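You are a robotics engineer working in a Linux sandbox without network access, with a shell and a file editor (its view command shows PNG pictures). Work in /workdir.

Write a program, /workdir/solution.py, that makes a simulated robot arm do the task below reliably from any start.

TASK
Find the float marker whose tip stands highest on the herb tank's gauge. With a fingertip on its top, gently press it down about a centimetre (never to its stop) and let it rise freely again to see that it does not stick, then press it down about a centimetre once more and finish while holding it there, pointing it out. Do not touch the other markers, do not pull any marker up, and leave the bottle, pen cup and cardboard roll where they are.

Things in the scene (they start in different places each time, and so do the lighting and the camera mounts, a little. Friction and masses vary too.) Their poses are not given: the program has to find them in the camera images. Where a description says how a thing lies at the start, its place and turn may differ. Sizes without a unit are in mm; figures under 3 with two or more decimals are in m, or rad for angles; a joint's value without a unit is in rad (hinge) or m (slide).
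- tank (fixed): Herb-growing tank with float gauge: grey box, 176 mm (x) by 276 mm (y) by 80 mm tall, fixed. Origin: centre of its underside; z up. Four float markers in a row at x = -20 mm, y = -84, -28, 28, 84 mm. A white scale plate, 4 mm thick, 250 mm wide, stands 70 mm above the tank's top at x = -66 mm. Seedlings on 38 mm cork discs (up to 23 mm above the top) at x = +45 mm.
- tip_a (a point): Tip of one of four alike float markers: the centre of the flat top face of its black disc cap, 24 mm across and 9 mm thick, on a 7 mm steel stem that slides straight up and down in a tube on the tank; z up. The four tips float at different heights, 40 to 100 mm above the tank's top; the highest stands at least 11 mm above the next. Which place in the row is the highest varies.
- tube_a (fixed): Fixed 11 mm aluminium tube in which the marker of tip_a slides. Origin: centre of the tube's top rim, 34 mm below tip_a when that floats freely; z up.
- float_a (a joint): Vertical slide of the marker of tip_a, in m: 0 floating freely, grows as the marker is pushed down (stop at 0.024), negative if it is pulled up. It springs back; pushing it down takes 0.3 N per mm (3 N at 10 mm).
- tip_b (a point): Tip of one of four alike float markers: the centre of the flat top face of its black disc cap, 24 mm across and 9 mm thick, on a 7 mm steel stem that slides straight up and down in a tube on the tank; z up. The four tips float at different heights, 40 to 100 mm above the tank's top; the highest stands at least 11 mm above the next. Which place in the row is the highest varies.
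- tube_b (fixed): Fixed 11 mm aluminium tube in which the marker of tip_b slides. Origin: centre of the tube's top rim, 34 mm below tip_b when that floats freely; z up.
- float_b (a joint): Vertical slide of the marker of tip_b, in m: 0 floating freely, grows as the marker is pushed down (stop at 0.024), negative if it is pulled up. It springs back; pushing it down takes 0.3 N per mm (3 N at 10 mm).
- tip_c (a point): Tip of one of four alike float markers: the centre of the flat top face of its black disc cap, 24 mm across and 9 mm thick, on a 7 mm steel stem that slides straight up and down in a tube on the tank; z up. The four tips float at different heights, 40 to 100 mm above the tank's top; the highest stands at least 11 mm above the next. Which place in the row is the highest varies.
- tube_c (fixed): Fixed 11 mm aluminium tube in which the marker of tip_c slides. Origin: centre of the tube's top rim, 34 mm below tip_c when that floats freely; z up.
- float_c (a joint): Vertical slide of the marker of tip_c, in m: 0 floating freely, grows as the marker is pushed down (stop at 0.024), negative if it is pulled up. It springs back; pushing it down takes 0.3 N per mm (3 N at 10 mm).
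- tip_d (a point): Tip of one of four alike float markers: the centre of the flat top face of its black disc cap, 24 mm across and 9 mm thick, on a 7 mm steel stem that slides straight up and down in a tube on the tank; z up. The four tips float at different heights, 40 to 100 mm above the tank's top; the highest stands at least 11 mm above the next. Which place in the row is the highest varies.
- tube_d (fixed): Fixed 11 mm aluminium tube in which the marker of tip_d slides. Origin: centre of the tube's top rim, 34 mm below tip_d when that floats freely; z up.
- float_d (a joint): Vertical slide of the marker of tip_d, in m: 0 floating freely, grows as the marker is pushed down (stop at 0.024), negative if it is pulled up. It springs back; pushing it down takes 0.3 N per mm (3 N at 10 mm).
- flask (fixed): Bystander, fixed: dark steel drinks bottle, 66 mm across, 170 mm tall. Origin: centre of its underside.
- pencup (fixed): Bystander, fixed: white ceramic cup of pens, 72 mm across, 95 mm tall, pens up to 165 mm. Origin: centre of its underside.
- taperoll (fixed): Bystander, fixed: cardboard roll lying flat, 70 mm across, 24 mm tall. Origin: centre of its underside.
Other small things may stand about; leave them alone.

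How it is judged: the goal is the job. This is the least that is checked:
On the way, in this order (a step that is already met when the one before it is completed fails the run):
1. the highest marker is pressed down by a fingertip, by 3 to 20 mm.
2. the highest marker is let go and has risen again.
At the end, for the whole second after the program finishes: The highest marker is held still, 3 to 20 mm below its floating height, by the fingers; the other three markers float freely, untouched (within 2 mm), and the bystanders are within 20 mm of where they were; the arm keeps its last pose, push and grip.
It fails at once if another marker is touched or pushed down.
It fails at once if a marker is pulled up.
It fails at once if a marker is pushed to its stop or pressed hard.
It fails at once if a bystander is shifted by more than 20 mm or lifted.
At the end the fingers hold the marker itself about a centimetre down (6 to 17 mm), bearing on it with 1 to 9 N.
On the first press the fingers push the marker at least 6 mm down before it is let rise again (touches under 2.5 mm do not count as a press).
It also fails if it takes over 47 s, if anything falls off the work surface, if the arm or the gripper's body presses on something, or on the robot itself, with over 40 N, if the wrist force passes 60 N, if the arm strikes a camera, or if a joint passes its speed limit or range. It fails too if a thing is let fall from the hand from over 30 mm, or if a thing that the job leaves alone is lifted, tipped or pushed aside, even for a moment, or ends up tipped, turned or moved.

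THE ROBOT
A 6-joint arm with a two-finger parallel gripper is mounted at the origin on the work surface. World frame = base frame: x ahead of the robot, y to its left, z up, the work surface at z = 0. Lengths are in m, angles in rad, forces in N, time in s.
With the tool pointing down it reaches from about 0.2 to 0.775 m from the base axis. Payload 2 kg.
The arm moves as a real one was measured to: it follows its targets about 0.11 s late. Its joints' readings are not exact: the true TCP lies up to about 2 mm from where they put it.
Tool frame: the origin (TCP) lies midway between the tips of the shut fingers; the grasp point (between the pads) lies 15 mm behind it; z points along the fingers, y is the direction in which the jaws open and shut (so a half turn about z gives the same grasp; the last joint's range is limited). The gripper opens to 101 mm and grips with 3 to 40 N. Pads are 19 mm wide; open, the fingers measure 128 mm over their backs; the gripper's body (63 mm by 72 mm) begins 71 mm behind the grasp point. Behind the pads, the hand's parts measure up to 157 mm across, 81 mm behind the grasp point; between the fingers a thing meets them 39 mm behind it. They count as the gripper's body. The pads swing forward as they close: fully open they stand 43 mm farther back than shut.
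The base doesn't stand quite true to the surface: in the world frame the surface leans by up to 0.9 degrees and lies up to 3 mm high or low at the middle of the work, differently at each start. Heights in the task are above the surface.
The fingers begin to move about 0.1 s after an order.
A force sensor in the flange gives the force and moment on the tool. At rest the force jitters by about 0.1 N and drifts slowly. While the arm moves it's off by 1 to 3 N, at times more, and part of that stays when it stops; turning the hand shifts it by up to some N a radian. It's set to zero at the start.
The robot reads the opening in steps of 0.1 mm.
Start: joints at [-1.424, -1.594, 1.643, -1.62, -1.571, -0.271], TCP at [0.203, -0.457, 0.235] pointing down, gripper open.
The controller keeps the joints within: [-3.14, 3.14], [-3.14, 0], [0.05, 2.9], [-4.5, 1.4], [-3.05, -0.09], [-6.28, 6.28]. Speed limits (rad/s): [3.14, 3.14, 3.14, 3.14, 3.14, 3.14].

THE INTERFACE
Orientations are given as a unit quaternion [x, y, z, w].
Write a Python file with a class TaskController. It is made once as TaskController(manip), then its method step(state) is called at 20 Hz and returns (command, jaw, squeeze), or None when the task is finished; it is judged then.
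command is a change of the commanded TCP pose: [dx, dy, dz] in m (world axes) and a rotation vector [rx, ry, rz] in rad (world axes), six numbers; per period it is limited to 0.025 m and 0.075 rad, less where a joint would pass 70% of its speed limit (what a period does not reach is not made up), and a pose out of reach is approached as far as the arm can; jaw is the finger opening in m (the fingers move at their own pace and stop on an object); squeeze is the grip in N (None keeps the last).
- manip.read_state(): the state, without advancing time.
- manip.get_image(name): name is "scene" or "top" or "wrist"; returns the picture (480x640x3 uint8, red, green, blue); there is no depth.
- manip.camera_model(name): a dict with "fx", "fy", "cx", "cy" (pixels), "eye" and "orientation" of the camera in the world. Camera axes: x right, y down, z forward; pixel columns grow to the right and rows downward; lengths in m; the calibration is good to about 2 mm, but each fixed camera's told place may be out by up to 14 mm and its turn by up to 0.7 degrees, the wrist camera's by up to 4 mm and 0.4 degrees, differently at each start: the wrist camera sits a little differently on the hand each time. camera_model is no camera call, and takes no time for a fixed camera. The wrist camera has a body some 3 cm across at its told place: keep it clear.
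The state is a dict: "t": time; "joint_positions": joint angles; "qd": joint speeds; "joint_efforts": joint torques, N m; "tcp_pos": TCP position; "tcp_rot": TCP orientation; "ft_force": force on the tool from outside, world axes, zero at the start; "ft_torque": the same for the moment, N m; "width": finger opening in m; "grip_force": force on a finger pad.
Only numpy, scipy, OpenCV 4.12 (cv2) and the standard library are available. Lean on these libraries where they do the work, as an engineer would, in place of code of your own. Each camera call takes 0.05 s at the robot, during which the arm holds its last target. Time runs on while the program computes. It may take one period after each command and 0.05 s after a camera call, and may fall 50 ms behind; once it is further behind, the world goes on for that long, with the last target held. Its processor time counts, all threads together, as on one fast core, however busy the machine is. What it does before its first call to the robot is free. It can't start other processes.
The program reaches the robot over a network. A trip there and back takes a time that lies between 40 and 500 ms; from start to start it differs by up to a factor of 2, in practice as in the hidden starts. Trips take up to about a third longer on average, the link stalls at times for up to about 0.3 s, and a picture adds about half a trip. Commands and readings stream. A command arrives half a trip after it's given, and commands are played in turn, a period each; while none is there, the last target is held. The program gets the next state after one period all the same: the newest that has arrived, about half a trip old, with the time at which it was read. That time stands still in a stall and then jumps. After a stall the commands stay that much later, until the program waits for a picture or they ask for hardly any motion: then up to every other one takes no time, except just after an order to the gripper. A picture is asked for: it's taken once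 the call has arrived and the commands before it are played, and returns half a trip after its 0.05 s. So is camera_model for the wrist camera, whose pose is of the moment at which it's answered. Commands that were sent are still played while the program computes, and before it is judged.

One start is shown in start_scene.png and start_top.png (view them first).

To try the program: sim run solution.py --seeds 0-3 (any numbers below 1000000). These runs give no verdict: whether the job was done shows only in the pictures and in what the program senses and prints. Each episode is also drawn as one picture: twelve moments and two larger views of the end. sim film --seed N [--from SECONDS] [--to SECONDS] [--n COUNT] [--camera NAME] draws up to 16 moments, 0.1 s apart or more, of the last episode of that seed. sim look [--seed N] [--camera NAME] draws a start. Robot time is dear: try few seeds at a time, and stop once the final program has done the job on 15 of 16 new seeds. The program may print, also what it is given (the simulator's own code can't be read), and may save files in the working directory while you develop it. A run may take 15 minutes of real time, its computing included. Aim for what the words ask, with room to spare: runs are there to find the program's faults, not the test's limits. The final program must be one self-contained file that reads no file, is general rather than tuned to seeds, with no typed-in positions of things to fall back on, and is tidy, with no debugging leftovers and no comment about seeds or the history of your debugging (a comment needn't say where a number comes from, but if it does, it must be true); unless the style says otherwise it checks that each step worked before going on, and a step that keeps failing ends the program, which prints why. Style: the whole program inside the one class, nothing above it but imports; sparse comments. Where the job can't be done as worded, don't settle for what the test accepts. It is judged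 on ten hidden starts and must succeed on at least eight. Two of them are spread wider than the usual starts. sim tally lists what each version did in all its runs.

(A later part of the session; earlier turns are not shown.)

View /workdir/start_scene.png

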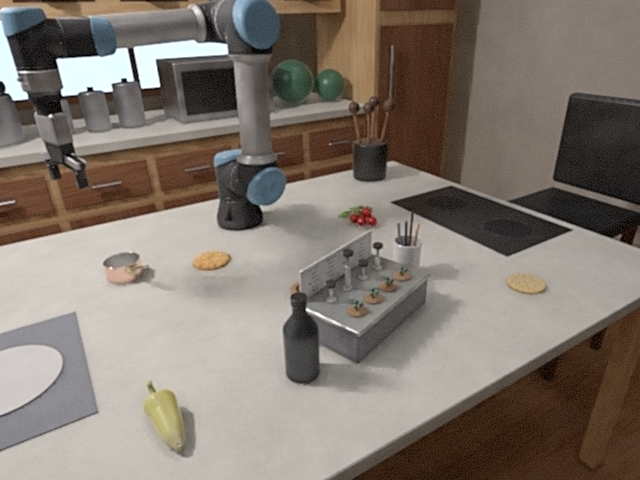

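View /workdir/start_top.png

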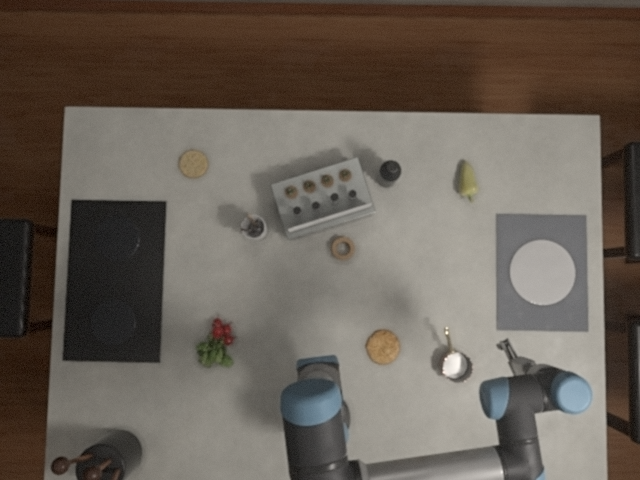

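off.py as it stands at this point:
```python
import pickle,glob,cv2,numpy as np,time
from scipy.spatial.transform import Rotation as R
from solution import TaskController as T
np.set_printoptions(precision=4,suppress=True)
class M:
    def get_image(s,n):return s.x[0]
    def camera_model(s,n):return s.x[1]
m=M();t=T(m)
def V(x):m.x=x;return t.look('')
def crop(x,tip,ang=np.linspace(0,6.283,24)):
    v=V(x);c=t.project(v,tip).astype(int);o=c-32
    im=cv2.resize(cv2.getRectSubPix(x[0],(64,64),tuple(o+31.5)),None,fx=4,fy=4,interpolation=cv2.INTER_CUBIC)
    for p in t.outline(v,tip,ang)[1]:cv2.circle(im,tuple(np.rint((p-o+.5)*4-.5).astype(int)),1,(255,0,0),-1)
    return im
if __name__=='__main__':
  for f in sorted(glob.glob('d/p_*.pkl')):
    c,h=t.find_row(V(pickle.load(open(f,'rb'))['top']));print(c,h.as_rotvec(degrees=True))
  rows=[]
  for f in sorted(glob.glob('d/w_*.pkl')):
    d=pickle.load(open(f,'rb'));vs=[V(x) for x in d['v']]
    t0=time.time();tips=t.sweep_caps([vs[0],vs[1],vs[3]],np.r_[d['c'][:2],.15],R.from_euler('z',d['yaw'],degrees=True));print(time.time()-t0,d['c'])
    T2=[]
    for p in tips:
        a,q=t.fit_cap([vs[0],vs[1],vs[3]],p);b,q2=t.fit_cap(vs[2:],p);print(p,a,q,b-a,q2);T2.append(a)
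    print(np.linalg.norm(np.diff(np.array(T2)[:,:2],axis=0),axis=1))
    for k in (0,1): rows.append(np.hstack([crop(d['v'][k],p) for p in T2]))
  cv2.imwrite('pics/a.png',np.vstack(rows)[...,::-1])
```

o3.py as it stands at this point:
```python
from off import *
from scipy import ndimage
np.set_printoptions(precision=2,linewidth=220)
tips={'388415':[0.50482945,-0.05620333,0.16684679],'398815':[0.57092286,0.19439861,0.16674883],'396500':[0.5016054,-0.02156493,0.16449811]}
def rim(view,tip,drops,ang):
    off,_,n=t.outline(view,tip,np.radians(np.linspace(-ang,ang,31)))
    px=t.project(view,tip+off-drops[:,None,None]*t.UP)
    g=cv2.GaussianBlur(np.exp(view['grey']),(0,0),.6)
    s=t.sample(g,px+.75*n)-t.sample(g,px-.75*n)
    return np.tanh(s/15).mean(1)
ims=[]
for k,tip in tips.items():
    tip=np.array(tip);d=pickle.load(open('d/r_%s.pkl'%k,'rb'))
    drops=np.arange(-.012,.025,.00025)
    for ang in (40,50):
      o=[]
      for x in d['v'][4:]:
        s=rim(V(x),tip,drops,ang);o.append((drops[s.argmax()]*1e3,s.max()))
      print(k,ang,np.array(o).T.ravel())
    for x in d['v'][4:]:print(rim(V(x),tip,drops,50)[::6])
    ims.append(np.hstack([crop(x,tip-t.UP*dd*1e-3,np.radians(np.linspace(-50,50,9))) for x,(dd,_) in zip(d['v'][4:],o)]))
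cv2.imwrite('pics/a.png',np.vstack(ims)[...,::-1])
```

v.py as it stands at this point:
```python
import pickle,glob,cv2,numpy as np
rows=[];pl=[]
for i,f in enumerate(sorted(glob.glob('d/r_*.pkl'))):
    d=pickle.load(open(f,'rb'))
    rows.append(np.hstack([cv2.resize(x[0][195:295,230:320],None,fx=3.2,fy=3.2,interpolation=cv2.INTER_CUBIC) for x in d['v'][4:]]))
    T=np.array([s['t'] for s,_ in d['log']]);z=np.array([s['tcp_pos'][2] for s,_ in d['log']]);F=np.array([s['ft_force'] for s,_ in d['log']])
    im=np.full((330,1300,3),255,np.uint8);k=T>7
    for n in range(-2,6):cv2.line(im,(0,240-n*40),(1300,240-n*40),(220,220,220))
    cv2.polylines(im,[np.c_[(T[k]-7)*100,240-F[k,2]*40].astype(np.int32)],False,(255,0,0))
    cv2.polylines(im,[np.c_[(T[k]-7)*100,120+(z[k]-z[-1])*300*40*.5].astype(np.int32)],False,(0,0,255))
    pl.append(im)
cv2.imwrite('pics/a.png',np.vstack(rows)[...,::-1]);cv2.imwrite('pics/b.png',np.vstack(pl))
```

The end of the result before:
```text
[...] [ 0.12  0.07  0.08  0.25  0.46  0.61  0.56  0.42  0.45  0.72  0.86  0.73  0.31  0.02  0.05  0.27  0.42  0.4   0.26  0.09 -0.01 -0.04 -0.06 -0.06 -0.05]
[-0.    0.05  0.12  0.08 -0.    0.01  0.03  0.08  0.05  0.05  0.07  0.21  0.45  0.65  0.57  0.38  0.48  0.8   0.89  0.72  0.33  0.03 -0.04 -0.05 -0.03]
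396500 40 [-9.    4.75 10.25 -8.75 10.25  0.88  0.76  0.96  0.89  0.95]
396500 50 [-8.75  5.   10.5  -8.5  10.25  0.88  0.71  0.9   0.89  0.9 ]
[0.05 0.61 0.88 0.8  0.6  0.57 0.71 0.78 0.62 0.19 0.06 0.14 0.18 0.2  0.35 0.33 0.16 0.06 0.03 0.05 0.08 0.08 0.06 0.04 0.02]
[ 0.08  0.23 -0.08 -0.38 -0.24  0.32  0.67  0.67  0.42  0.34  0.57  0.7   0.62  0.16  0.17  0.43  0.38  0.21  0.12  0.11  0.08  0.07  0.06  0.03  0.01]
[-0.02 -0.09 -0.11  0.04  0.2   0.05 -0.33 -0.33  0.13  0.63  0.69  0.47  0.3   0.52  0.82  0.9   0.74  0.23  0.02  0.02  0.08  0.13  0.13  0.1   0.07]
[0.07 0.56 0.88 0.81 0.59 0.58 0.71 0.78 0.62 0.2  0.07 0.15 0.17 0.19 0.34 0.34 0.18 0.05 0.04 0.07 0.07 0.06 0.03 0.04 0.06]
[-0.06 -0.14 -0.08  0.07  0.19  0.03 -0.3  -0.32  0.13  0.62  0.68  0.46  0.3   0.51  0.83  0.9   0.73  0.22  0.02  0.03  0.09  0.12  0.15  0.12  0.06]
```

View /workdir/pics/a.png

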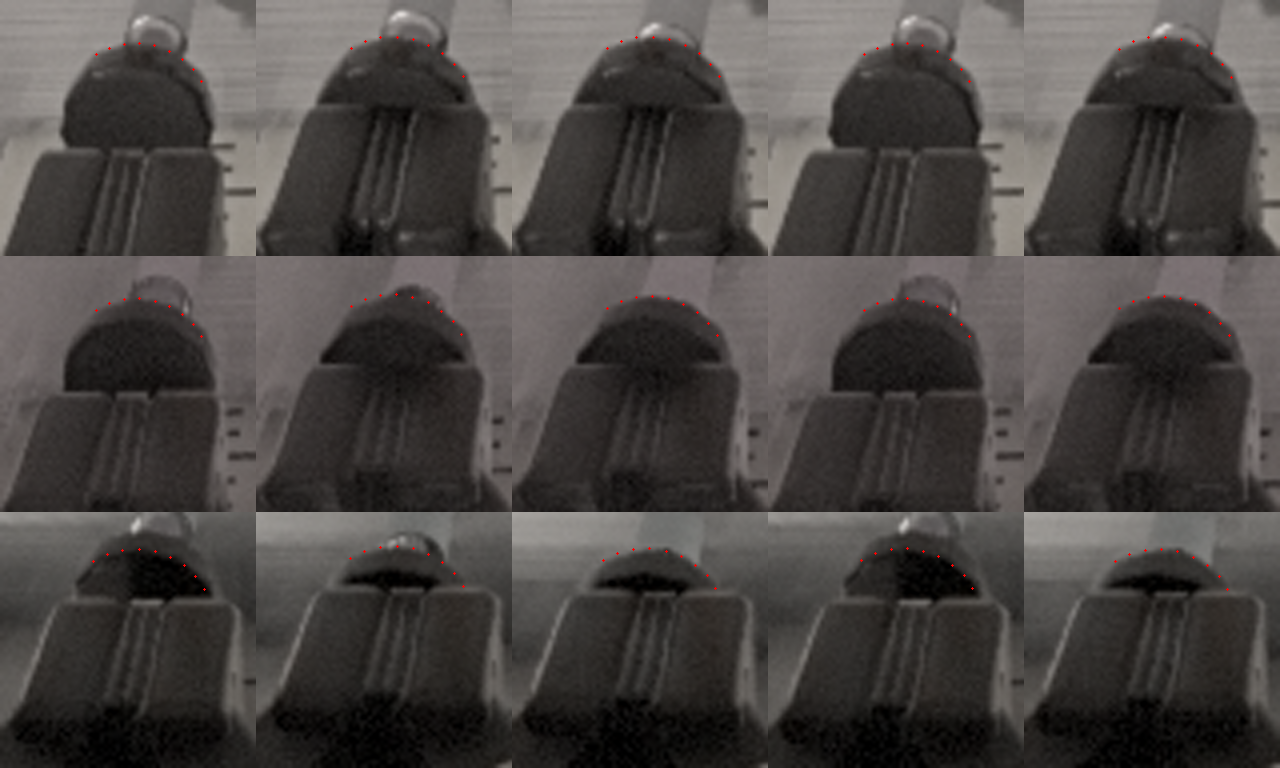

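```bash
cd /workdir; cat > solution.py <<'E'
import cv2
import numpy as np
from scipy import ndimage, optimize, signal
from scipy.spatial.transform import Rotation


class TaskController:
    """Finds the highest float marker, presses it, sees it rise again, and holds it pressed."""

    PERIOD = 0.05
    UP = np.array([0.0, 0.0, 1.0])

    ROW = np.array([-0.084, -0.028, 0.028, 0.084])
    CAP_RADIUS = 0.0112  # as it shows in the pictures, a little under the true size
    CAP_THICKNESS = 0.009
    TIP_MID_Z = 0.150
    TIP_Z_RANGE = (0.106, 0.196)
    CORK_FROM_CAP = np.array([0.065, 0.0, -0.063])
    STIFFNESS = 300.0

    TRAVEL_Z = 0.230
    HOVER = 0.012
    SET_BACK = 0.003  # leaves the cap's front rim in sight of the wrist camera
    FIRST_DEPTH = 0.008
    DEPTH = 0.0105
    DEPTH_TOLERANCE = 0.0015
    MAX_TRAVEL = 0.018
    MAX_FORCE = 9.0
    PRESS_SPEED = 0.015
    TRIES = 3

    class Failure(Exception):
        pass

    def __init__(self, manip):
        self.manip = manip
        self.state = None
        self.pos = None
        self.rot = None
        self.script = self.run()

    def step(self, state):
        self.state = state
        try:
            return next(self.script), 0.0, 10.0
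        except StopIteration:
            return None

    # The job

    def run(self):
        self.pos = np.array(self.state["tcp_pos"])
        self.rot = Rotation.from_quat(self.state["tcp_rot"])
        try:
            tip, heading = yield from self.find_highest()
            yield from self.test_and_hold(tip, heading)
        except self.Failure as reason:
            print(f"Stopped: {reason}")
            yield from self.glide(np.r_[self.pos[:2], self.TRAVEL_Z], self.rot, 0.1)

    def find_highest(self):
        for _ in range(self.TRIES):
            row = self.find_row(self.look("top"))
            if row is not None:
                break
        else:
            raise self.Failure("the top camera does not show the row of markers")
        centre, heading = row
        rot = heading * Rotation.from_euler("x", np.pi)
        stations = np.linspace(-0.055, 0.11, 4)
        for back in (0.045, 0.070, 0.030):
            views = []
            for along in stations:
                pos = centre + heading.apply([-back, along, 0.0])
                yield from self.move(np.r_[pos[:2], self.TRAVEL_Z], rot)
                views.append(self.look("wrist"))
            fits = [self.triangulate(views, tip) for tip in self.sweep_caps(views, centre, heading)]
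            tips, misfits = map(np.array, zip(*fits))
            doubt = self.doubt_about(tips, misfits)
            if doubt is None:
                print(f"Tip heights {np.round(tips[:, 2] * 1000, 1)} mm")
                return tips[np.argmax(tips[:, 2])], heading
            print(f"Survey rejected: {doubt}")
            stations = stations[::-1]
        raise self.Failure("the markers could not be measured")

    def doubt_about(self, tips, misfits):
        even_row = tips[:, :2].mean(axis=0) + np.outer(self.ROW, tips[-1, :2] - tips[0, :2]) / np.ptp(self.ROW)
        span = np.linalg.norm(tips[-1, :2] - tips[0, :2])
        heights = np.sort(tips[:, 2])
        if misfits.max() > 3.5:
            return "the views disagree"
        if abs(span - np.ptp(self.ROW)) > 0.006 or abs(tips[:, :2] - even_row).max() > 0.003:
            return "the caps found do not form the gauge's row"
        if heights[-1] - heights[-2] < 0.004:
            return "no marker stands clearly highest"
        return None

    def test_and_hold(self, tip, heading):
        if self.state["width"] > 0.003:
            raise self.Failure("the fingers did not shut")
        spot = tip - heading.apply([self.SET_BACK, 0.0, 0.0])
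        hover = spot + self.HOVER * self.UP
        yield from self.move(np.r_[spot[:2], self.TRAVEL_Z])
        yield from self.move(hover, speed=0.08)
        free_view = self.look("wrist")

        travel = yield from self.press(tip, spot, free_view, self.FIRST_DEPTH)

        yield from self.move(hover, speed=self.PRESS_SPEED)
        for _ in range(self.TRIES):
            yield from self.wait(0.3)
            depth, match = self.seen_depth(tip, free_view, self.look("wrist"), -0.004, 0.014)
            if abs(depth) < self.DEPTH_TOLERANCE and match > 0.7:
                print(f"Risen again, to {depth * 1000:.1f} mm below its floating height")
                break
        else:
            raise self.Failure("the marker was not seen to rise again: it may stick")

        yield from self.press(tip, spot, free_view, travel)
        print("Holding the highest marker down")

    def press(self, tip, spot, free_view, travel):
        """Presses from the hover pose until the marker is DEPTH down; returns the travel below spot."""
        tare = yield from self.resting_force()
        for _ in range(self.TRIES + 1):
            yield from self.move(spot - travel * self.UP, speed=self.PRESS_SPEED, force_limit=tare + self.MAX_FORCE)
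            force = (yield from self.resting_force()) - tare
            felt = force / self.STIFFNESS
            # The force sensor's offset wanders, so the force only brackets the camera's reading.
            seen, match = self.seen_depth(tip, free_view, self.look("wrist"), felt - 0.0045, felt + 0.0045)
            depth = (3 * seen + felt) / 4 if match > 0.5 else felt
            print(f"Pressed {depth * 1000:.1f} mm (camera {seen * 1000:.1f} mm, match {match:.2f}; {force:.1f} N)")
            if abs(depth - self.DEPTH) < self.DEPTH_TOLERANCE:
                return travel
            travel = min(travel + np.clip(self.DEPTH - depth, -0.004, 0.006), self.MAX_TRAVEL)
        raise self.Failure("the marker does not settle a centimetre down")

    # Motion and force

    def wait(self, seconds):
        for _ in range(round(seconds / self.PERIOD)):
            yield np.zeros(6)

    def resting_force(self):
        yield from self.wait(0.2)
        readings = []
        for command in self.wait(0.4):
            yield command
            readings.append(self.state["ft_force"][2])
        return np.mean(readings)

    def glide(self, pos, rot, speed, force_limit=np.inf):
        change = np.r_[pos - self.pos, (rot * self.rot.inv()).as_rotvec()]
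        duration = max(np.linalg.norm(change[:3]) / speed, np.linalg.norm(change[3:]) / 0.8, 0.35)
        steps = int(np.ceil(duration * np.pi / 2 / self.PERIOD))
        for share in np.diff(0.5 - 0.5 * np.cos(np.linspace(0, np.pi, steps + 1))):
            if self.state["ft_force"][2] > force_limit:
                raise self.Failure("the fingertip meets more force than a free marker gives")
            self.pos = self.pos + share * change[:3]
            self.rot = Rotation.from_rotvec(share * change[3:]) * self.rot
            yield share * change

    def move(self, pos, rot=None, speed=0.3, force_limit=np.inf):
        """Moves in a straight line and waits until the arm reports that it has arrived."""
        rot = self.rot if rot is None else rot
        for _ in range(self.TRIES):
            yield from self.glide(pos, rot, speed, force_limit)
            for command in self.wait(2.0):
                yield command
                at_pos = np.array(self.state["tcp_pos"])
                at_rot = Rotation.from_quat(self.state["tcp_rot"])
                if np.linalg.norm(at_pos - pos) < 0.0003 and (at_rot * rot.inv()).magnitude() < 0.003:
                    return
            self.pos, self.rot = at_pos, at_rot
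        raise self.Failure(f"the arm does not reach {np.round(pos, 3)}")

    # Vision

    def look(self, name):
        colour = np.log(self.manip.get_image(name).astype(np.float32) + 8)
        model = self.manip.camera_model(name)
        intrinsics = np.array([[model["fx"], 0, model["cx"]], [0, model["fy"], model["cy"]], [0, 0, 1]])
        log_grey = colour.mean(axis=2)
        return {
            "grey": np.exp(log_grey),
            "log_grey": log_grey,
            "warmth": colour[..., 0] - colour[..., 2],
            "eye": np.array(model["eye"]),
            "matrix": intrinsics @ Rotation.from_quat(model["orientation"]).as_matrix().T,
        }

    @staticmethod
    def project(view, points):
        pixels = (points - view["eye"]) @ view["matrix"].T
        return pixels[..., :2] / pixels[..., 2:]

    @staticmethod
    def sample(image, pixels):
        return ndimage.map_coordinates(image, [pixels[..., 1], pixels[..., 0]], order=1, mode="nearest")

    def find_row(self, view):
        """Rough centre and heading of the markers: four dark dots in a row beside four corks."""
        ends = self.project(view, np.array([[0, 0, self.TIP_MID_Z], [0, 0.1, self.TIP_MID_Z]]))
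        scale = np.linalg.norm(ends[1] - ends[0]) / 0.1

        def blur(image, size):
            return cv2.GaussianBlur(image, (0, 0), size * scale)

        def disc(size):
            return cv2.getStructuringElement(cv2.MORPH_ELLIPSE, (int(size * scale) | 1,) * 2)

        dark = blur(cv2.morphologyEx(blur(view["log_grey"], 0.004), cv2.MORPH_BLACKHAT, disc(0.042)), 0.004)
        cork = blur(cv2.morphologyEx(blur(view["warmth"], 0.004), cv2.MORPH_TOPHAT, disc(0.065)), 0.007)
        v, u = np.nonzero((dark == cv2.dilate(dark, disc(0.03))) & (dark > 0.1))
        rays = np.c_[u, v, np.ones(len(u))] @ np.linalg.inv(view["matrix"]).T
        dots = view["eye"] + rays * (self.TIP_MID_Z - view["eye"][2]) / rays[:, 2:]
        dots = dots[np.hypot(dots[:, 0], dots[:, 1]) < 0.9]
        spans = np.linalg.norm(dots[:, None] - dots, axis=2)
        best, found = 0.015, None
        for i, j in zip(*np.nonzero(abs(spans - np.ptp(self.ROW)) < 0.018)):
            along = (dots[j] - dots[i]) / spans[i, j]
            centre = (dots[i] + dots[j]) / 2
            heading = Rotation.from_euler("z", np.arctan2(-along[0], along[1]))
            caps = centre + np.outer(self.ROW, along)
            corks = caps + heading.apply(self.CORK_FROM_CAP)
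            darkness = np.sort(self.sample(dark, self.project(view, caps)))[:2].mean()
            score = darkness * self.sample(cork, self.project(view, corks)).min()
            if score > best:
                best, found = score, (centre, heading)
        return found

    def sweep_caps(self, views, centre, heading):
        """Rough tips: sweeps a level plane upward and finds where all views show a row of dark discs."""
        cell, half_x, half_y = 0.001, 65, 150
        axes = heading.as_matrix()[:, :2] * cell
        corner = centre - axes @ [half_x, half_y]
        offsets = np.mgrid[-16:17, -16:17].astype(np.float32)
        radius = np.maximum(np.hypot(*offsets), 1e-3)
        ring = np.exp(-0.5 * (radius - 0.5 - self.CAP_RADIUS / cell) ** 2)
        kernels = -offsets / radius * ring
        heights = np.arange(*self.TIP_Z_RANGE, 0.002)
        scores = np.zeros((len(heights), 2 * half_y + 1, 2 * half_x + 1), np.float32)
        for score, height in zip(scores, heights):
            origin = np.r_[corner[:2], height - self.CAP_THICKNESS / 2]
            edges = np.zeros((2, *score.shape), np.float32)
            for view in views:
                warp = view["matrix"] @ np.c_[axes, origin - view["eye"]]
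                plane = cv2.warpPerspective(view["log_grey"], warp, score.shape[::-1],
                                            flags=cv2.INTER_LINEAR | cv2.WARP_INVERSE_MAP,
                                            borderMode=cv2.BORDER_REPLICATE)
                slope = np.array(np.gradient(cv2.GaussianBlur(plane, (0, 0), 1.0)))
                edges += slope / (np.linalg.norm(slope, axis=0) + 0.04)
            score[:] = signal.fftconvolve(edges, kernels, "same", axes=(1, 2)).sum(axis=0)

        nearby = cv2.dilate(scores.max(axis=0), np.ones((5, 5), np.uint8))
        turns, ys, xs = np.meshgrid(np.linspace(-0.16, 0.16, 17), np.arange(-48, 49), np.arange(-45, 46))
        places = [(np.rint(half_y + ys + y * np.cos(turns)).astype(int),
                   np.rint(half_x + xs - y * np.sin(turns)).astype(int)) for y in self.ROW / cell]
        best = np.argmax(sum(nearby[place] for place in places))
        tips = []
        for rows, columns in places:
            y, x = rows.flat[best] - 3, columns.flat[best] - 3
            block = scores[:, y:y + 7, x:x + 7]
            k, dy, dx = np.unravel_index(np.argmax(block), block.shape)
            tips.append(np.r_[(corner + axes @ [x + dx, y + dy])[:2], heights[k]])
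        return tips

    def outline(self, view, tip, angles):
        """Points of a cap's outline and their outward normals in the picture; angle 0 faces the camera."""
        towards = view["eye"] - tip
        bearing = np.arctan2(towards[1], towards[0]) + angles
        radial = np.c_[np.cos(bearing), np.sin(bearing), np.zeros(len(angles))]
        lower_rim = radial @ towards > self.CAP_RADIUS
        points = tip + self.CAP_RADIUS * radial - np.outer(lower_rim, self.UP) * self.CAP_THICKNESS
        tangents = self.project(view, points + 1e-4 * np.cross(self.UP, radial)) - self.project(view, points)
        return points, tangents[:, ::-1] * [-1, 1] / np.linalg.norm(tangents, axis=1, keepdims=True)

    def tip_pixel(self, view, tip):
        """Where a tip lies in the picture, found by shifting its cap's outline onto the edges."""
        points, normals = self.outline(view, tip, np.linspace(0, 2 * np.pi, 48, endpoint=False))
        pixels = self.project(view, points)
        shift = np.zeros(2)
        for reach in (5.0, 3.0, 2.0):
            steps = np.arange(-reach, reach + 0.01, 0.125)
            profiles = self.sample(view["grey"], (pixels + shift)[:, None] + steps[:, None] * normals[:, None])
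            slopes = ndimage.gaussian_filter1d(profiles, 5, axis=1, order=1, mode="nearest")
            edges = steps[slopes.argmax(axis=1)] + normals @ shift
            shift = optimize.least_squares(lambda s: normals @ s - edges, shift, lambda s: normals,
                                           loss="cauchy", f_scale=0.7, xtol=1e-3).x
        return self.project(view, tip) + shift

    def triangulate(self, views, tip):
        """Refines a tip; also returns its misfit in pixels, forgiving the worst view."""
        seen = np.array([self.tip_pixel(view, tip) for view in views])
        fit = optimize.least_squares(lambda p: ([self.project(view, p) for view in views] - seen).ravel(),
                                     tip, loss="cauchy", f_scale=1.5, x_scale=0.001)
        return fit.x, np.sort(np.linalg.norm(fit.fun.reshape(-1, 2), axis=1))[-2]

    def rim_profile(self, view, tip, drops):
        """How strong an edge lies along the cap's front rim, were the cap lowered by each of the drops."""
        points, normals = self.outline(view, tip, np.radians(np.linspace(-45, 45, 31)))
        pixels = self.project(view, points - drops[:, None, None] * self.UP)
        grey = cv2.GaussianBlur(view["grey"], (0, 0), 0.6)
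        contrast = self.sample(grey, pixels + 0.75 * normals) - self.sample(grey, pixels - 0.75 * normals)
        return np.tanh(contrast / 15).mean(axis=1).astype(np.float32)

    def seen_depth(self, tip, free_view, view, least, most):
        """How far the cap lies below its place in free_view, and how well the two pictures match."""
        step, top, bottom = 0.0002, -0.009, 0.009
        free = self.rim_profile(free_view, tip, np.arange(top, bottom, step))
        now = self.rim_profile(view, tip, np.arange(top + least, bottom + most, step))
        match = cv2.matchTemplate(now[None], free[None], cv2.TM_CCOEFF_NORMED)[0]
        return least + step * match.argmax(), match.max()
E
cat > o3.py <<'E'
from off import *
np.set_printoptions(precision=2,linewidth=220)
for f in sorted(glob.glob('d/r_*.pkl')):
    d=pickle.load(open(f,'rb'));vs=[V(x) for x in d['v']]
    c,h=t.find_row(vs[0]);fits=[t.triangulate(vs[1:4],p) for p in t.sweep_caps(vs[1:4],c,h)]
    tips,mis=map(np.array,zip(*fits));print(tips[:,2]*1e3,mis,t.doubt_about(tips,mis));tip=tips[tips[:,2].argmax()]
    print([np.array(t.seen_depth(tip,vs[4],v,-.004,.018))*[1e3,1] for v in vs[5:]])
E
python3 o3.py
for s in $(seq 100 129); do sim look --seed $s --camera top; done | awk '{print $2}' > looks.txt; wc -l looks.txt
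```

```text
[128.93 127.37 139.52 166.89] [1.16 1.07 0.98 1.05] None
[array([2.6 , 0.98]), array([7.4, 0.8]), array([0., 1.]), array([7.4, 0.8])]
[164.4  145.33 128.21 126.81] [0.88 0.9  0.48 0.52] None
[array([13.2 ,  0.83]), array([11.8 ,  0.89]), array([0., 1.]), array([11.8 ,  0.89])]
[134.02 124.23 143.25 166.28] [1.41 1.48 1.31 1.33] None
[array([8.  , 0.82]), array([12.  ,  0.99]), array([0., 1.]), array([12.  ,  0.99])]
30 looks.txt
```

```bash
cd /workdir; cat > o4.py <<'E'
from off import *
np.set_printoptions(precision=2,linewidth=220)
for f in sorted(glob.glob('d/r_*.pkl')):
    d=pickle.load(open(f,'rb'));vs=[V(x) for x in d['v']]
    c,h=t.find_row(vs[0]);fits=[t.triangulate(vs[1:4],p) for p in t.sweep_caps(vs[1:4],c,h)]
    tips,mis=map(np.array,zip(*fits));tip=tips[tips[:,2].argmax()]
    for top,bot in((-.009,.009),(-.013,.007)):
      for v in vs[5:7]:
        free=t.rim_profile(vs[4],tip,np.arange(top,bot,.0002));now=t.rim_profile(v,tip,np.arange(top-.002,bot+.020,.0002))
        print(top,cv2.matchTemplate(now[None],free[None],cv2.TM_CCOEFF_NORMED)[0][::5])
cam=pickle.load(open(glob.glob('d/p_*.pkl')[0],'rb'))['top'][1]
ims=[]
for f in open('looks.txt').read().split():
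    im=cv2.imread(f)[...,::-1].copy();v=V((im,cam));r=t.find_row(v)
    if r is None: print('none',f);continue
    c,h=r;print(c[:2],round(h.as_rotvec(degrees=True)[2]),end=' | ')
    for p in t.project(v,c+h.apply(np.outer(t.ROW,[0,1,0]))):cv2.circle(im,tuple(np.rint(p).astype(int)),7,(255,0,0))
    ims.append(cv2.getRectSubPix(im,(200,150),tuple(t.project(v,c))))
cv2.imwrite('pics/a.png',np.vstack([np.hstack(ims[i:i+6]) for i in range(0,30,6)])[...,::-1])
E
python3 o4.py
```

View /workdir/pics/a.png

```text
-0.009 [ 0.26  0.36  0.54  0.76  0.94  0.97  0.83  0.57  0.3   0.1  -0.07 -0.28 -0.53 -0.75 -0.87 -0.9  -0.88 -0.85 -0.82 -0.74 -0.55 -0.22  0.24]
-0.009 [-0.    0.03  0.09  0.16  0.22  0.27  0.35  0.5   0.67  0.79  0.77  0.58  0.28 -0.01 -0.25 -0.43 -0.6  -0.76 -0.88 -0.91 -0.83 -0.64 -0.35]
-0.013 [ 0.33  0.43  0.57  0.77  0.94  0.97  0.86  0.67  0.49  0.31  0.11 -0.15 -0.47 -0.74 -0.88 -0.9  -0.85 -0.79 -0.72 -0.65 -0.52 -0.33 -0.08]
-0.013 [ 0.01  0.01  0.09  0.21  0.29  0.34  0.42  0.56  0.76  0.91  0.86  0.64  0.36  0.1  -0.09 -0.26 -0.47 -0.71 -0.88 -0.92 -0.83 -0.63 -0.4 ]
-0.009 [-0.29 -0.27 -0.33 -0.39 -0.38 -0.16  0.33  0.72  0.82  0.66  0.36  0.18  0.27  0.52  0.73  0.83  0.79  0.65  0.47  0.5   0.62  0.67  0.68]
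-0.009 [-0.76 -0.91 -0.84 -0.63 -0.42 -0.33 -0.39 -0.5  -0.57 -0.51 -0.24  0.2   0.58  0.82  0.89  0.79  0.61  0.48  0.43  0.43  0.45  0.5   0.55]
-0.013 [-0.11 -0.14 -0.29 -0.44 -0.41 -0.16  0.22  0.57  0.8   0.74  0.32 -0.02 -0.04  0.2   0.55  0.75  0.65  0.36  0.08 -0.06  0.01  0.35  0.64]
-0.013 [-0.62 -0.77 -0.71 -0.48 -0.22 -0.11 -0.2  -0.4  -0.58 -0.56 -0.28  0.13  0.54  0.83  0.89  0.67  0.39  0.22  0.21  0.32  0.44  0.46  0.34]
-0.009 [ 0.12  0.25  0.13 -0.1  -0.28 -0.34 -0.23  0.03  0.36  0.67  0.82  0.73  0.59  0.52  0.47  0.39  0.28  0.15  0.05 -0.01 -0.03 -0.06 -0.12]
-0.009 [-0.7  -0.85 -0.76 -0.46 -0.09  0.16  0.13 -0.1  -0.33 -0.44 -0.35 -0.03  0.44  0.84  0.99  0.85  0.56  0.27  0.11  0.07  0.1   0.12  0.09]
-0.013 [ 0.39  0.58  0.62  0.5   0.33  0.25  0.32  0.51  0.71  0.85  0.89  0.79  0.59  0.34  0.1  -0.09 -0.19 -0.23 -0.27 -0.32 -0.4  -0.51 -0.62]
-0.013 [ 0.03 -0.22 -0.21 -0.04  0.2   0.45  0.61  0.6   0.4   0.2   0.17  0.32  0.59  0.87  0.99  0.87  0.58  0.23 -0.07 -0.23 -0.28 -0.26 -0.25]
[0.47 0.15] -18 | [ 0.58 -0.06] 1 | [ 0.43 -0.02] -8 | [ 0.56 -0.13] 14 | [0.64 0.09] -17 | [0.6 0.2] -2 | [ 0.54 -0.05] -1 | [0.53 0.04] 10 | [0.5  0.02] -8 | [0.55 0.05] -10 | [ 0.54 -0.01] -2 | [ 0.45 -0.09] 6 | [0.55 0.08] -20 | [0.44 0.  ] 4 | [ 0.48 -0.12] 5 | [ 0.48 -0.01] 12 | [0.6 0.2] 21 | [ 0.52 -0.05] -5 | [0.54 0.21] -12 | [0.63 0.11] -15 | [ 0.47 -0.21] 5 | [ 0.6  -0.12] 2 | [ 0.57 -0.14] -9 | [ 0.61 -0.17] -13 | [0.67 0.18] 12 | [0.6  0.07] -13 | [0.6  0.23] 17 | [ 0.53 -0.14] 14 | [ 0.5  -0.01] -5 | [ 0.6  -0.02] 17 |
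```

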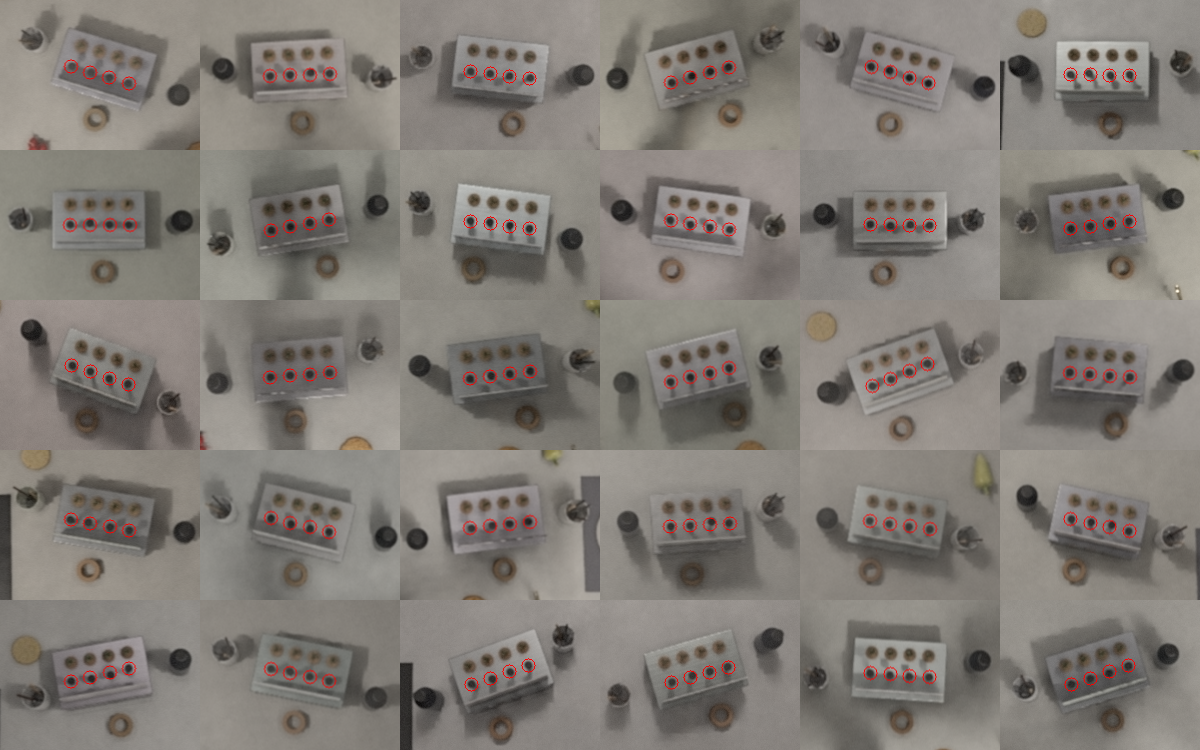

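```bash
cd /workdir; python3 - <<'E'
s=open('solution.py').read()
s=s.replace("0.0002, -0.009, 0.009","0.0002, -0.013, 0.007").replace("felt - 0.0045, felt + 0.0045","felt - 0.004, felt + 0.004")
s=s.replace('''                pos = centre + heading.apply([-back, along, 0.0])
                yield from self.move(np.r_[pos[:2], self.TRAVEL_Z], rot)
''','''                place = (centre + heading.apply([-back, along, 0.0]))[:2]
                place *= min(1.0, self.EASY_REACH / np.linalg.norm(place))
                yield from self.move(np.r_[place, self.TRAVEL_Z], rot)
''').replace("    HOVER = 0.012\n","    EASY_REACH = 0.740\n    HOVER = 0.012\n")
open('solution.py','w').write(s)
E
sim run solution.py --seeds 121-126
```

```text
seed 121: ran (23.15 s, 0.15 s of it while the program computed)
  peaks (forces smoothed over 0.04 s; joint_speed as a share of its limit): {'wrist_N': 3.46, 'joint_speed': 0.19}
  printed:
    Tip heights [126.4 178.5 129.5 140.1] mm
    Pressed 6.2 mm (camera 5.9 mm, match 0.90; 2.1 N)
    Pressed 10.3 mm (camera 9.8 mm, match 0.90; 3.6 N)
    Risen again, to -0.2 mm below its floating height
    Pressed 10.6 mm (camera 9.7 mm, match 0.90; 4.0 N)
    Holding the highest marker down
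seed 122: ran (22.4 s, 0.38 s of it while the program computed)
  peaks (forces smoothed over 0.04 s; joint_speed as a share of its limit): {'wrist_N': 3.39, 'joint_speed': 0.2}
  printed:
    Tip heights [171.2 146.2 133.2 124. ] mm
    Pressed 8.9 mm (camera 9.1 mm, match 0.94; 2.5 N)
    Pressed 10.8 mm (camera 10.9 mm, match 0.93; 3.2 N)
    Risen again, to 0.0 mm below its floating height
    Pressed 11.3 mm (camera 10.9 mm, match 0.93; 3.8 N)
    Holding the highest marker down
seed 123: ran (22.74 s, 0.34 s of it while the program computed)
  peaks (forces smoothed over 0.04 s; joint_speed as a share of its limit): {'wrist_N': 3.86, 'joint_speed': 0.19}
  printed:
    Tip heights [138.  177.8 148.8 129.4] mm
    Pressed 4.9 mm (camera 5.2 mm, match 0.76; 1.1 N)
    Pressed 10.3 mm (camera 10.8 mm, match 0.81; 2.6 N)
    Risen again, to -0.2 mm below its floating height
    Pressed 11.6 mm (camera 10.7 mm, match 0.81; 4.2 N)
    Holding the highest marker down
seed 124: ran (24.52 s, 0.35 s of it while the program computed)
  peaks (forces smoothed over 0.04 s; joint_speed as a share of its limit): {'wrist_N': 3.73, 'joint_speed': 0.22}
  printed:
    Tip heights [175.9 122.2 121.4 139.2] mm
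    Pressed 7.8 mm (camera 7.9 mm, match 0.87; 2.3 N)
    Pressed 11.4 mm (camera 11.1 mm, match 0.82; 3.6 N)
    Risen again, to 0.0 mm below its floating height
    Pressed 11.4 mm (camera 11.1 mm, match 0.82; 3.7 N)
    Holding the highest marker down
seed 125: ran (23.99 s, 0.22 s of it while the program computed)
  peaks (forces smoothed over 0.04 s; joint_speed as a share of its limit): {'wrist_N': 3.38, 'joint_speed': 0.22}
  printed:
    Tip heights [119.7 134.4 163.8 141.5] mm
    Pressed 6.3 mm (camera 6.1 mm, match 0.97; 2.1 N)
    Pressed 10.9 mm (camera 10.9 mm, match 0.93; 3.2 N)
    Risen again, to -0.2 mm below its floating height
    Pressed 11.3 mm (camera 10.9 mm, match 0.93; 3.8 N)
    Holding the highest marker down
seed 126: ran (23.83 s, 0.28 s of it while the program computed)
  peaks (forces smoothed over 0.04 s; joint_speed as a share of its limit): {'wrist_N': 3.48, 'joint_speed': 0.24}
  printed:
    Tip heights [139.5 133.1 120.4 156.6] mm
    Pressed 9.1 mm (camera 8.5 mm, match 0.97; 3.2 N)
    Risen again, to 0.0 mm below its floating height
    Pressed 8.4 mm (camera 8.4 mm, match 0.97; 2.6 N)
    Pressed 9.8 mm (camera 9.6 mm, match 0.98; 3.1 N)
    Holding the highest marker down
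seed 121 drawn, picture: /workdir/pics/film_18_121.png
seed 122 drawn, picture: /workdir/pics/film_18_122.png
seed 123 drawn, picture: /workdir/pics/film_18_123.png
seed 124 drawn, picture: /workdir/pics/film_18_124.png
seed 125 drawn, picture: /workdir/pics/film_18_125.png
seed 126 drawn, picture: /workdir/pics/film_18_126.png
6 run
```

```bash
cd /workdir; python3 - <<'E'
s=open('solution.py').read()
a=s.index('    def press(');b=s.index('    # Motion and force')
s=s[:a]+'''    def press(self, tip, spot, free_view, aim):
        """Presses until the marker is DEPTH down; returns spot, the point of first touch, corrected."""
        tare = yield from self.resting_force()
        for _ in range(self.TRIES + 1):
            target = spot - aim * self.UP
            if target[2] < tip[2] - self.MAX_TRAVEL:
                raise self.Failure("the marker is not where the fingertip should meet it")
            yield from self.move(target, speed=self.PRESS_SPEED, force_limit=tare + self.MAX_FORCE)
            force = (yield from self.resting_force()) - tare
            # Travel and force are each good to a few mm; together they bracket the camera's reading.
            guess = (aim + force / self.STIFFNESS) / 2
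            seen, match = self.seen_depth(tip, free_view, self.look("wrist"), guess - 0.004, guess + 0.004)
            depth = seen if match > 0.6 else guess
            print(f"Pressed {depth * 1000:.1f} mm with {force:.1f} N (picture match {match:.2f})")
            spot = target + depth * self.UP
            if abs(depth - self.DEPTH) < self.DEPTH_TOLERANCE:
                return spot
            aim = self.DEPTH
        raise self.Failure("the marker does not settle a centimetre down")

'''+s[b:]
s=s.replace("travel = yield from self.press(","spot = yield from self.press(").replace("free_view, travel)","free_view, self.DEPTH)")
open('solution.py','w').write(s)
E
sed -n 88,140p solution.py; sim run solution.py --seeds 1000-1007
```

View /workdir/pics/film_18_123.png

```text

    def doubt_about(self, tips, misfits):
        even_row = tips[:, :2].mean(axis=0) + np.outer(self.ROW, tips[-1, :2] - tips[0, :2]) / np.ptp(self.ROW)
        span = np.linalg.norm(tips[-1, :2] - tips[0, :2])
        heights = np.sort(tips[:, 2])
        if misfits.max() > 3.5:
            return "the views disagree"
        if abs(span - np.ptp(self.ROW)) > 0.006 or abs(tips[:, :2] - even_row).max() > 0.003:
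            return "the caps found do not form the gauge's row"
        if heights[-1] - heights[-2] < 0.004:
            return "no marker stands clearly highest"
        return None

    def test_and_hold(self, tip, heading):
        if self.state["width"] > 0.003:
            raise self.Failure("the fingers did not shut")
        spot = tip - heading.apply([self.SET_BACK, 0.0, 0.0])
        hover = spot + self.HOVER * self.UP
        yield from self.move(np.r_[spot[:2], self.TRAVEL_Z])
        yield from self.move(hover, speed=0.08)
        free_view = self.look("wrist")

        spot = yield from self.press(tip, spot, free_view, self.FIRST_DEPTH)

        yield from self.move(hover, speed=self.PRESS_SPEED)
        for _ in range(self.TRIES):
            yield from self.wait(0.3)
            depth, match = self.seen_depth(tip, free_view, self.look("wrist"), -0.004, 0.014)
            if abs(depth) < self.DEPTH_TOLERANCE and match > 0.7:
                print(f"Risen again, to {depth * 1000:.1f} mm below its floating height")
                break
        else:
            raise self.Failure("the marker was not seen to rise again: it may stick")

        yield from self.press(tip, spot, free_view, self.DEPTH)
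        print("Holding the highest marker down")

    def press(self, tip, spot, free_view, aim):
        """Presses until the marker is DEPTH down; returns spot, the point of first touch, corrected."""
        tare = yield from self.resting_force()
        for _ in range(self.TRIES + 1):
            target = spot - aim * self.UP
            if target[2] < tip[2] - self.MAX_TRAVEL:
                raise self.Failure("the marker is not where the fingertip should meet it")
            yield from self.move(target, speed=self.PRESS_SPEED, force_limit=tare + self.MAX_FORCE)
            force = (yield from self.resting_force()) - tare
            # Travel and force are each good to a few mm; together they bracket the camera's reading.
            guess = (aim + force / self.STIFFNESS) / 2
            seen, match = self.seen_depth(tip, free_view, self.look("wrist"), guess - 0.004, guess + 0.004)
            depth = seen if match > 0.6 else guess
            print(f"Pressed {depth * 1000:.1f} mm with {force:.1f} N (picture match {match:.2f})")
            spot = target + depth * self.UP
            if abs(depth - self.DEPTH) < self.DEPTH_TOLERANCE:
seed 1000: ran (23.73 s, 0.37 s of it while the program computed)
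  peaks (forces smoothed over 0.04 s; joint_speed as a share of its limit): {'wrist_N': 3.15, 'joint_speed': 0.23}
  printed:
    Tip heights [162.6 146.2 124.7 121.1] mm
    Pressed 6.7 mm with 2.1 N (picture match 0.88)
    Pressed 9.8 mm with 3.1 N (picture match 0.92)
    Risen again, to -0.2 mm below its floating height
    Pressed 10.5 mm with 3.5 N (picture match 0.90)
    Holding the highest marker down
seed 1001: ran (24.11 s, 0.23 s of it while the program computed)
  peaks (forces smoothed over 0.04 s; joint_speed as a share of its limit): {'wrist_N': 3.47, 'joint_speed': 0.2}
  printed:
    Tip heights [117.8 171.1 128.4 137.9] mm
    Pressed 8.0 mm with 2.7 N (picture match 0.75)
    Pressed 10.2 mm with 3.6 N (picture match 0.93)
    Risen again, to 0.0 mm below its floating height
    Pressed 10.4 mm with 3.5 N (picture match 0.94)
    Holding the highest marker down
seed 1002: ran (23.15 s, 0.28 s of it while the program computed)
  peaks (forces smoothed over 0.04 s; joint_speed as a share of its limit): {'wrist_N': 3.26, 'joint_speed': 0.19}
  printed:
    Tip heights [171.4 147.7 124.6 128.4] mm
    Pressed 4.7 mm with 1.0 N (picture match 0.86)
    Pressed 10.5 mm with 2.5 N (picture match 0.87)
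    Risen again, to 0.0 mm below its floating height
    Pressed 10.4 mm with 2.8 N (picture match 0.87)
    Holding the highest marker down
seed 1003: ran (23.88 s, 0.33 s of it while the program computed)
  peaks (forces smoothed over 0.04 s; joint_speed as a share of its limit): {'wrist_N': 3.62, 'joint_speed': 0.18}
  printed:
    Tip heights [118.4 125.3 144.4 173.3] mm
    Pressed 6.4 mm with 1.6 N (picture match 0.92)
    Pressed 10.7 mm with 2.7 N (picture match 0.95)
    Risen again, to 0.0 mm below its floating height
    Pressed 10.5 mm with 4.0 N (picture match 0.96)
    Holding the highest marker down
seed 1004: ran (23.37 s, 0.27 s of it while the program computed)
  peaks (forces smoothed over 0.04 s; joint_speed as a share of its limit): {'wrist_N': 3.59, 'joint_speed': 0.15}
  printed:
    Tip heights [123.4 131.7 146.9 160.3] mm
    Pressed 3.7 mm with 2.2 N (picture match 0.89)
    Pressed 11.0 mm with 3.3 N (picture match 0.86)
    Risen again, to -0.2 mm below its floating height
    Pressed 10.5 mm with 3.6 N (picture match 0.86)
    Holding the highest marker down
seed 1005: ran (24.17 s, 0.22 s of it while the program computed)
  peaks (forces smoothed over 0.04 s; joint_speed as a share of its limit): {'wrist_N': 3.7, 'joint_speed': 0.22}
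  printed:
    Tip heights [130.5 172.7 143.4 125.8] mm
    Pressed 4.9 mm with 0.7 N (picture match 0.92)
    Pressed 10.2 mm with 2.9 N (picture match 0.96)
    Risen again, to 0.0 mm below its floating height
    Pressed 10.8 mm with 3.4 N (picture match 0.95)
    Holding the highest marker down
seed 1006: ran (21.02 s, 0.2 s of it while the program computed)
  peaks (forces smoothed over 0.04 s; joint_speed as a share of its limit): {'wrist_N': 3.38, 'joint_speed': 0.22}
  printed:
    Tip heights [139.9 125.3 158.5 118.3] mm
    Pressed 9.6 mm with 3.0 N (picture match 0.98)
    Risen again, to 0.0 mm below its floating height
    Pressed 10.8 mm with 4.5 N (picture match 0.98)
    Holding the highest marker down
seed 1007: ran (23.12 s, 0.17 s of it while the program computed)
  peaks (forces smoothed over 0.04 s; joint_speed as a share of its limit): {'wrist_N': 3.26, 'joint_speed': 0.24}
  printed:
    Tip heights [126.7 173.4 138.1 127.1] mm
    Pressed 8.0 mm with 2.5 N (picture match 0.97)
    Pressed 10.7 mm with 3.6 N (picture match 0.97)
    Risen again, to 0.0 mm below its floating height
    Pressed 10.7 mm with 4.0 N (picture match 0.98)
    Holding the highest marker down
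seed 1000 drawn, picture: /workdir/pics/film_26_1000.png
seed 1001 drawn, picture: /workdir/pics/film_26_1001.png
seed 1002 drawn, picture: /workdir/pics/film_26_1002.png
seed 1003 drawn, picture: /workdir/pics/film_26_1003.png
seed 1004 drawn, picture: /workdir/pics/film_26_1004.png
seed 1005 drawn, picture: /workdir/pics/film_26_1005.png
seed 1006 drawn, picture: /workdir/pics/film_26_1006.png
seed 1007 drawn, picture: /workdir/pics/film_26_1007.png
8 run
```

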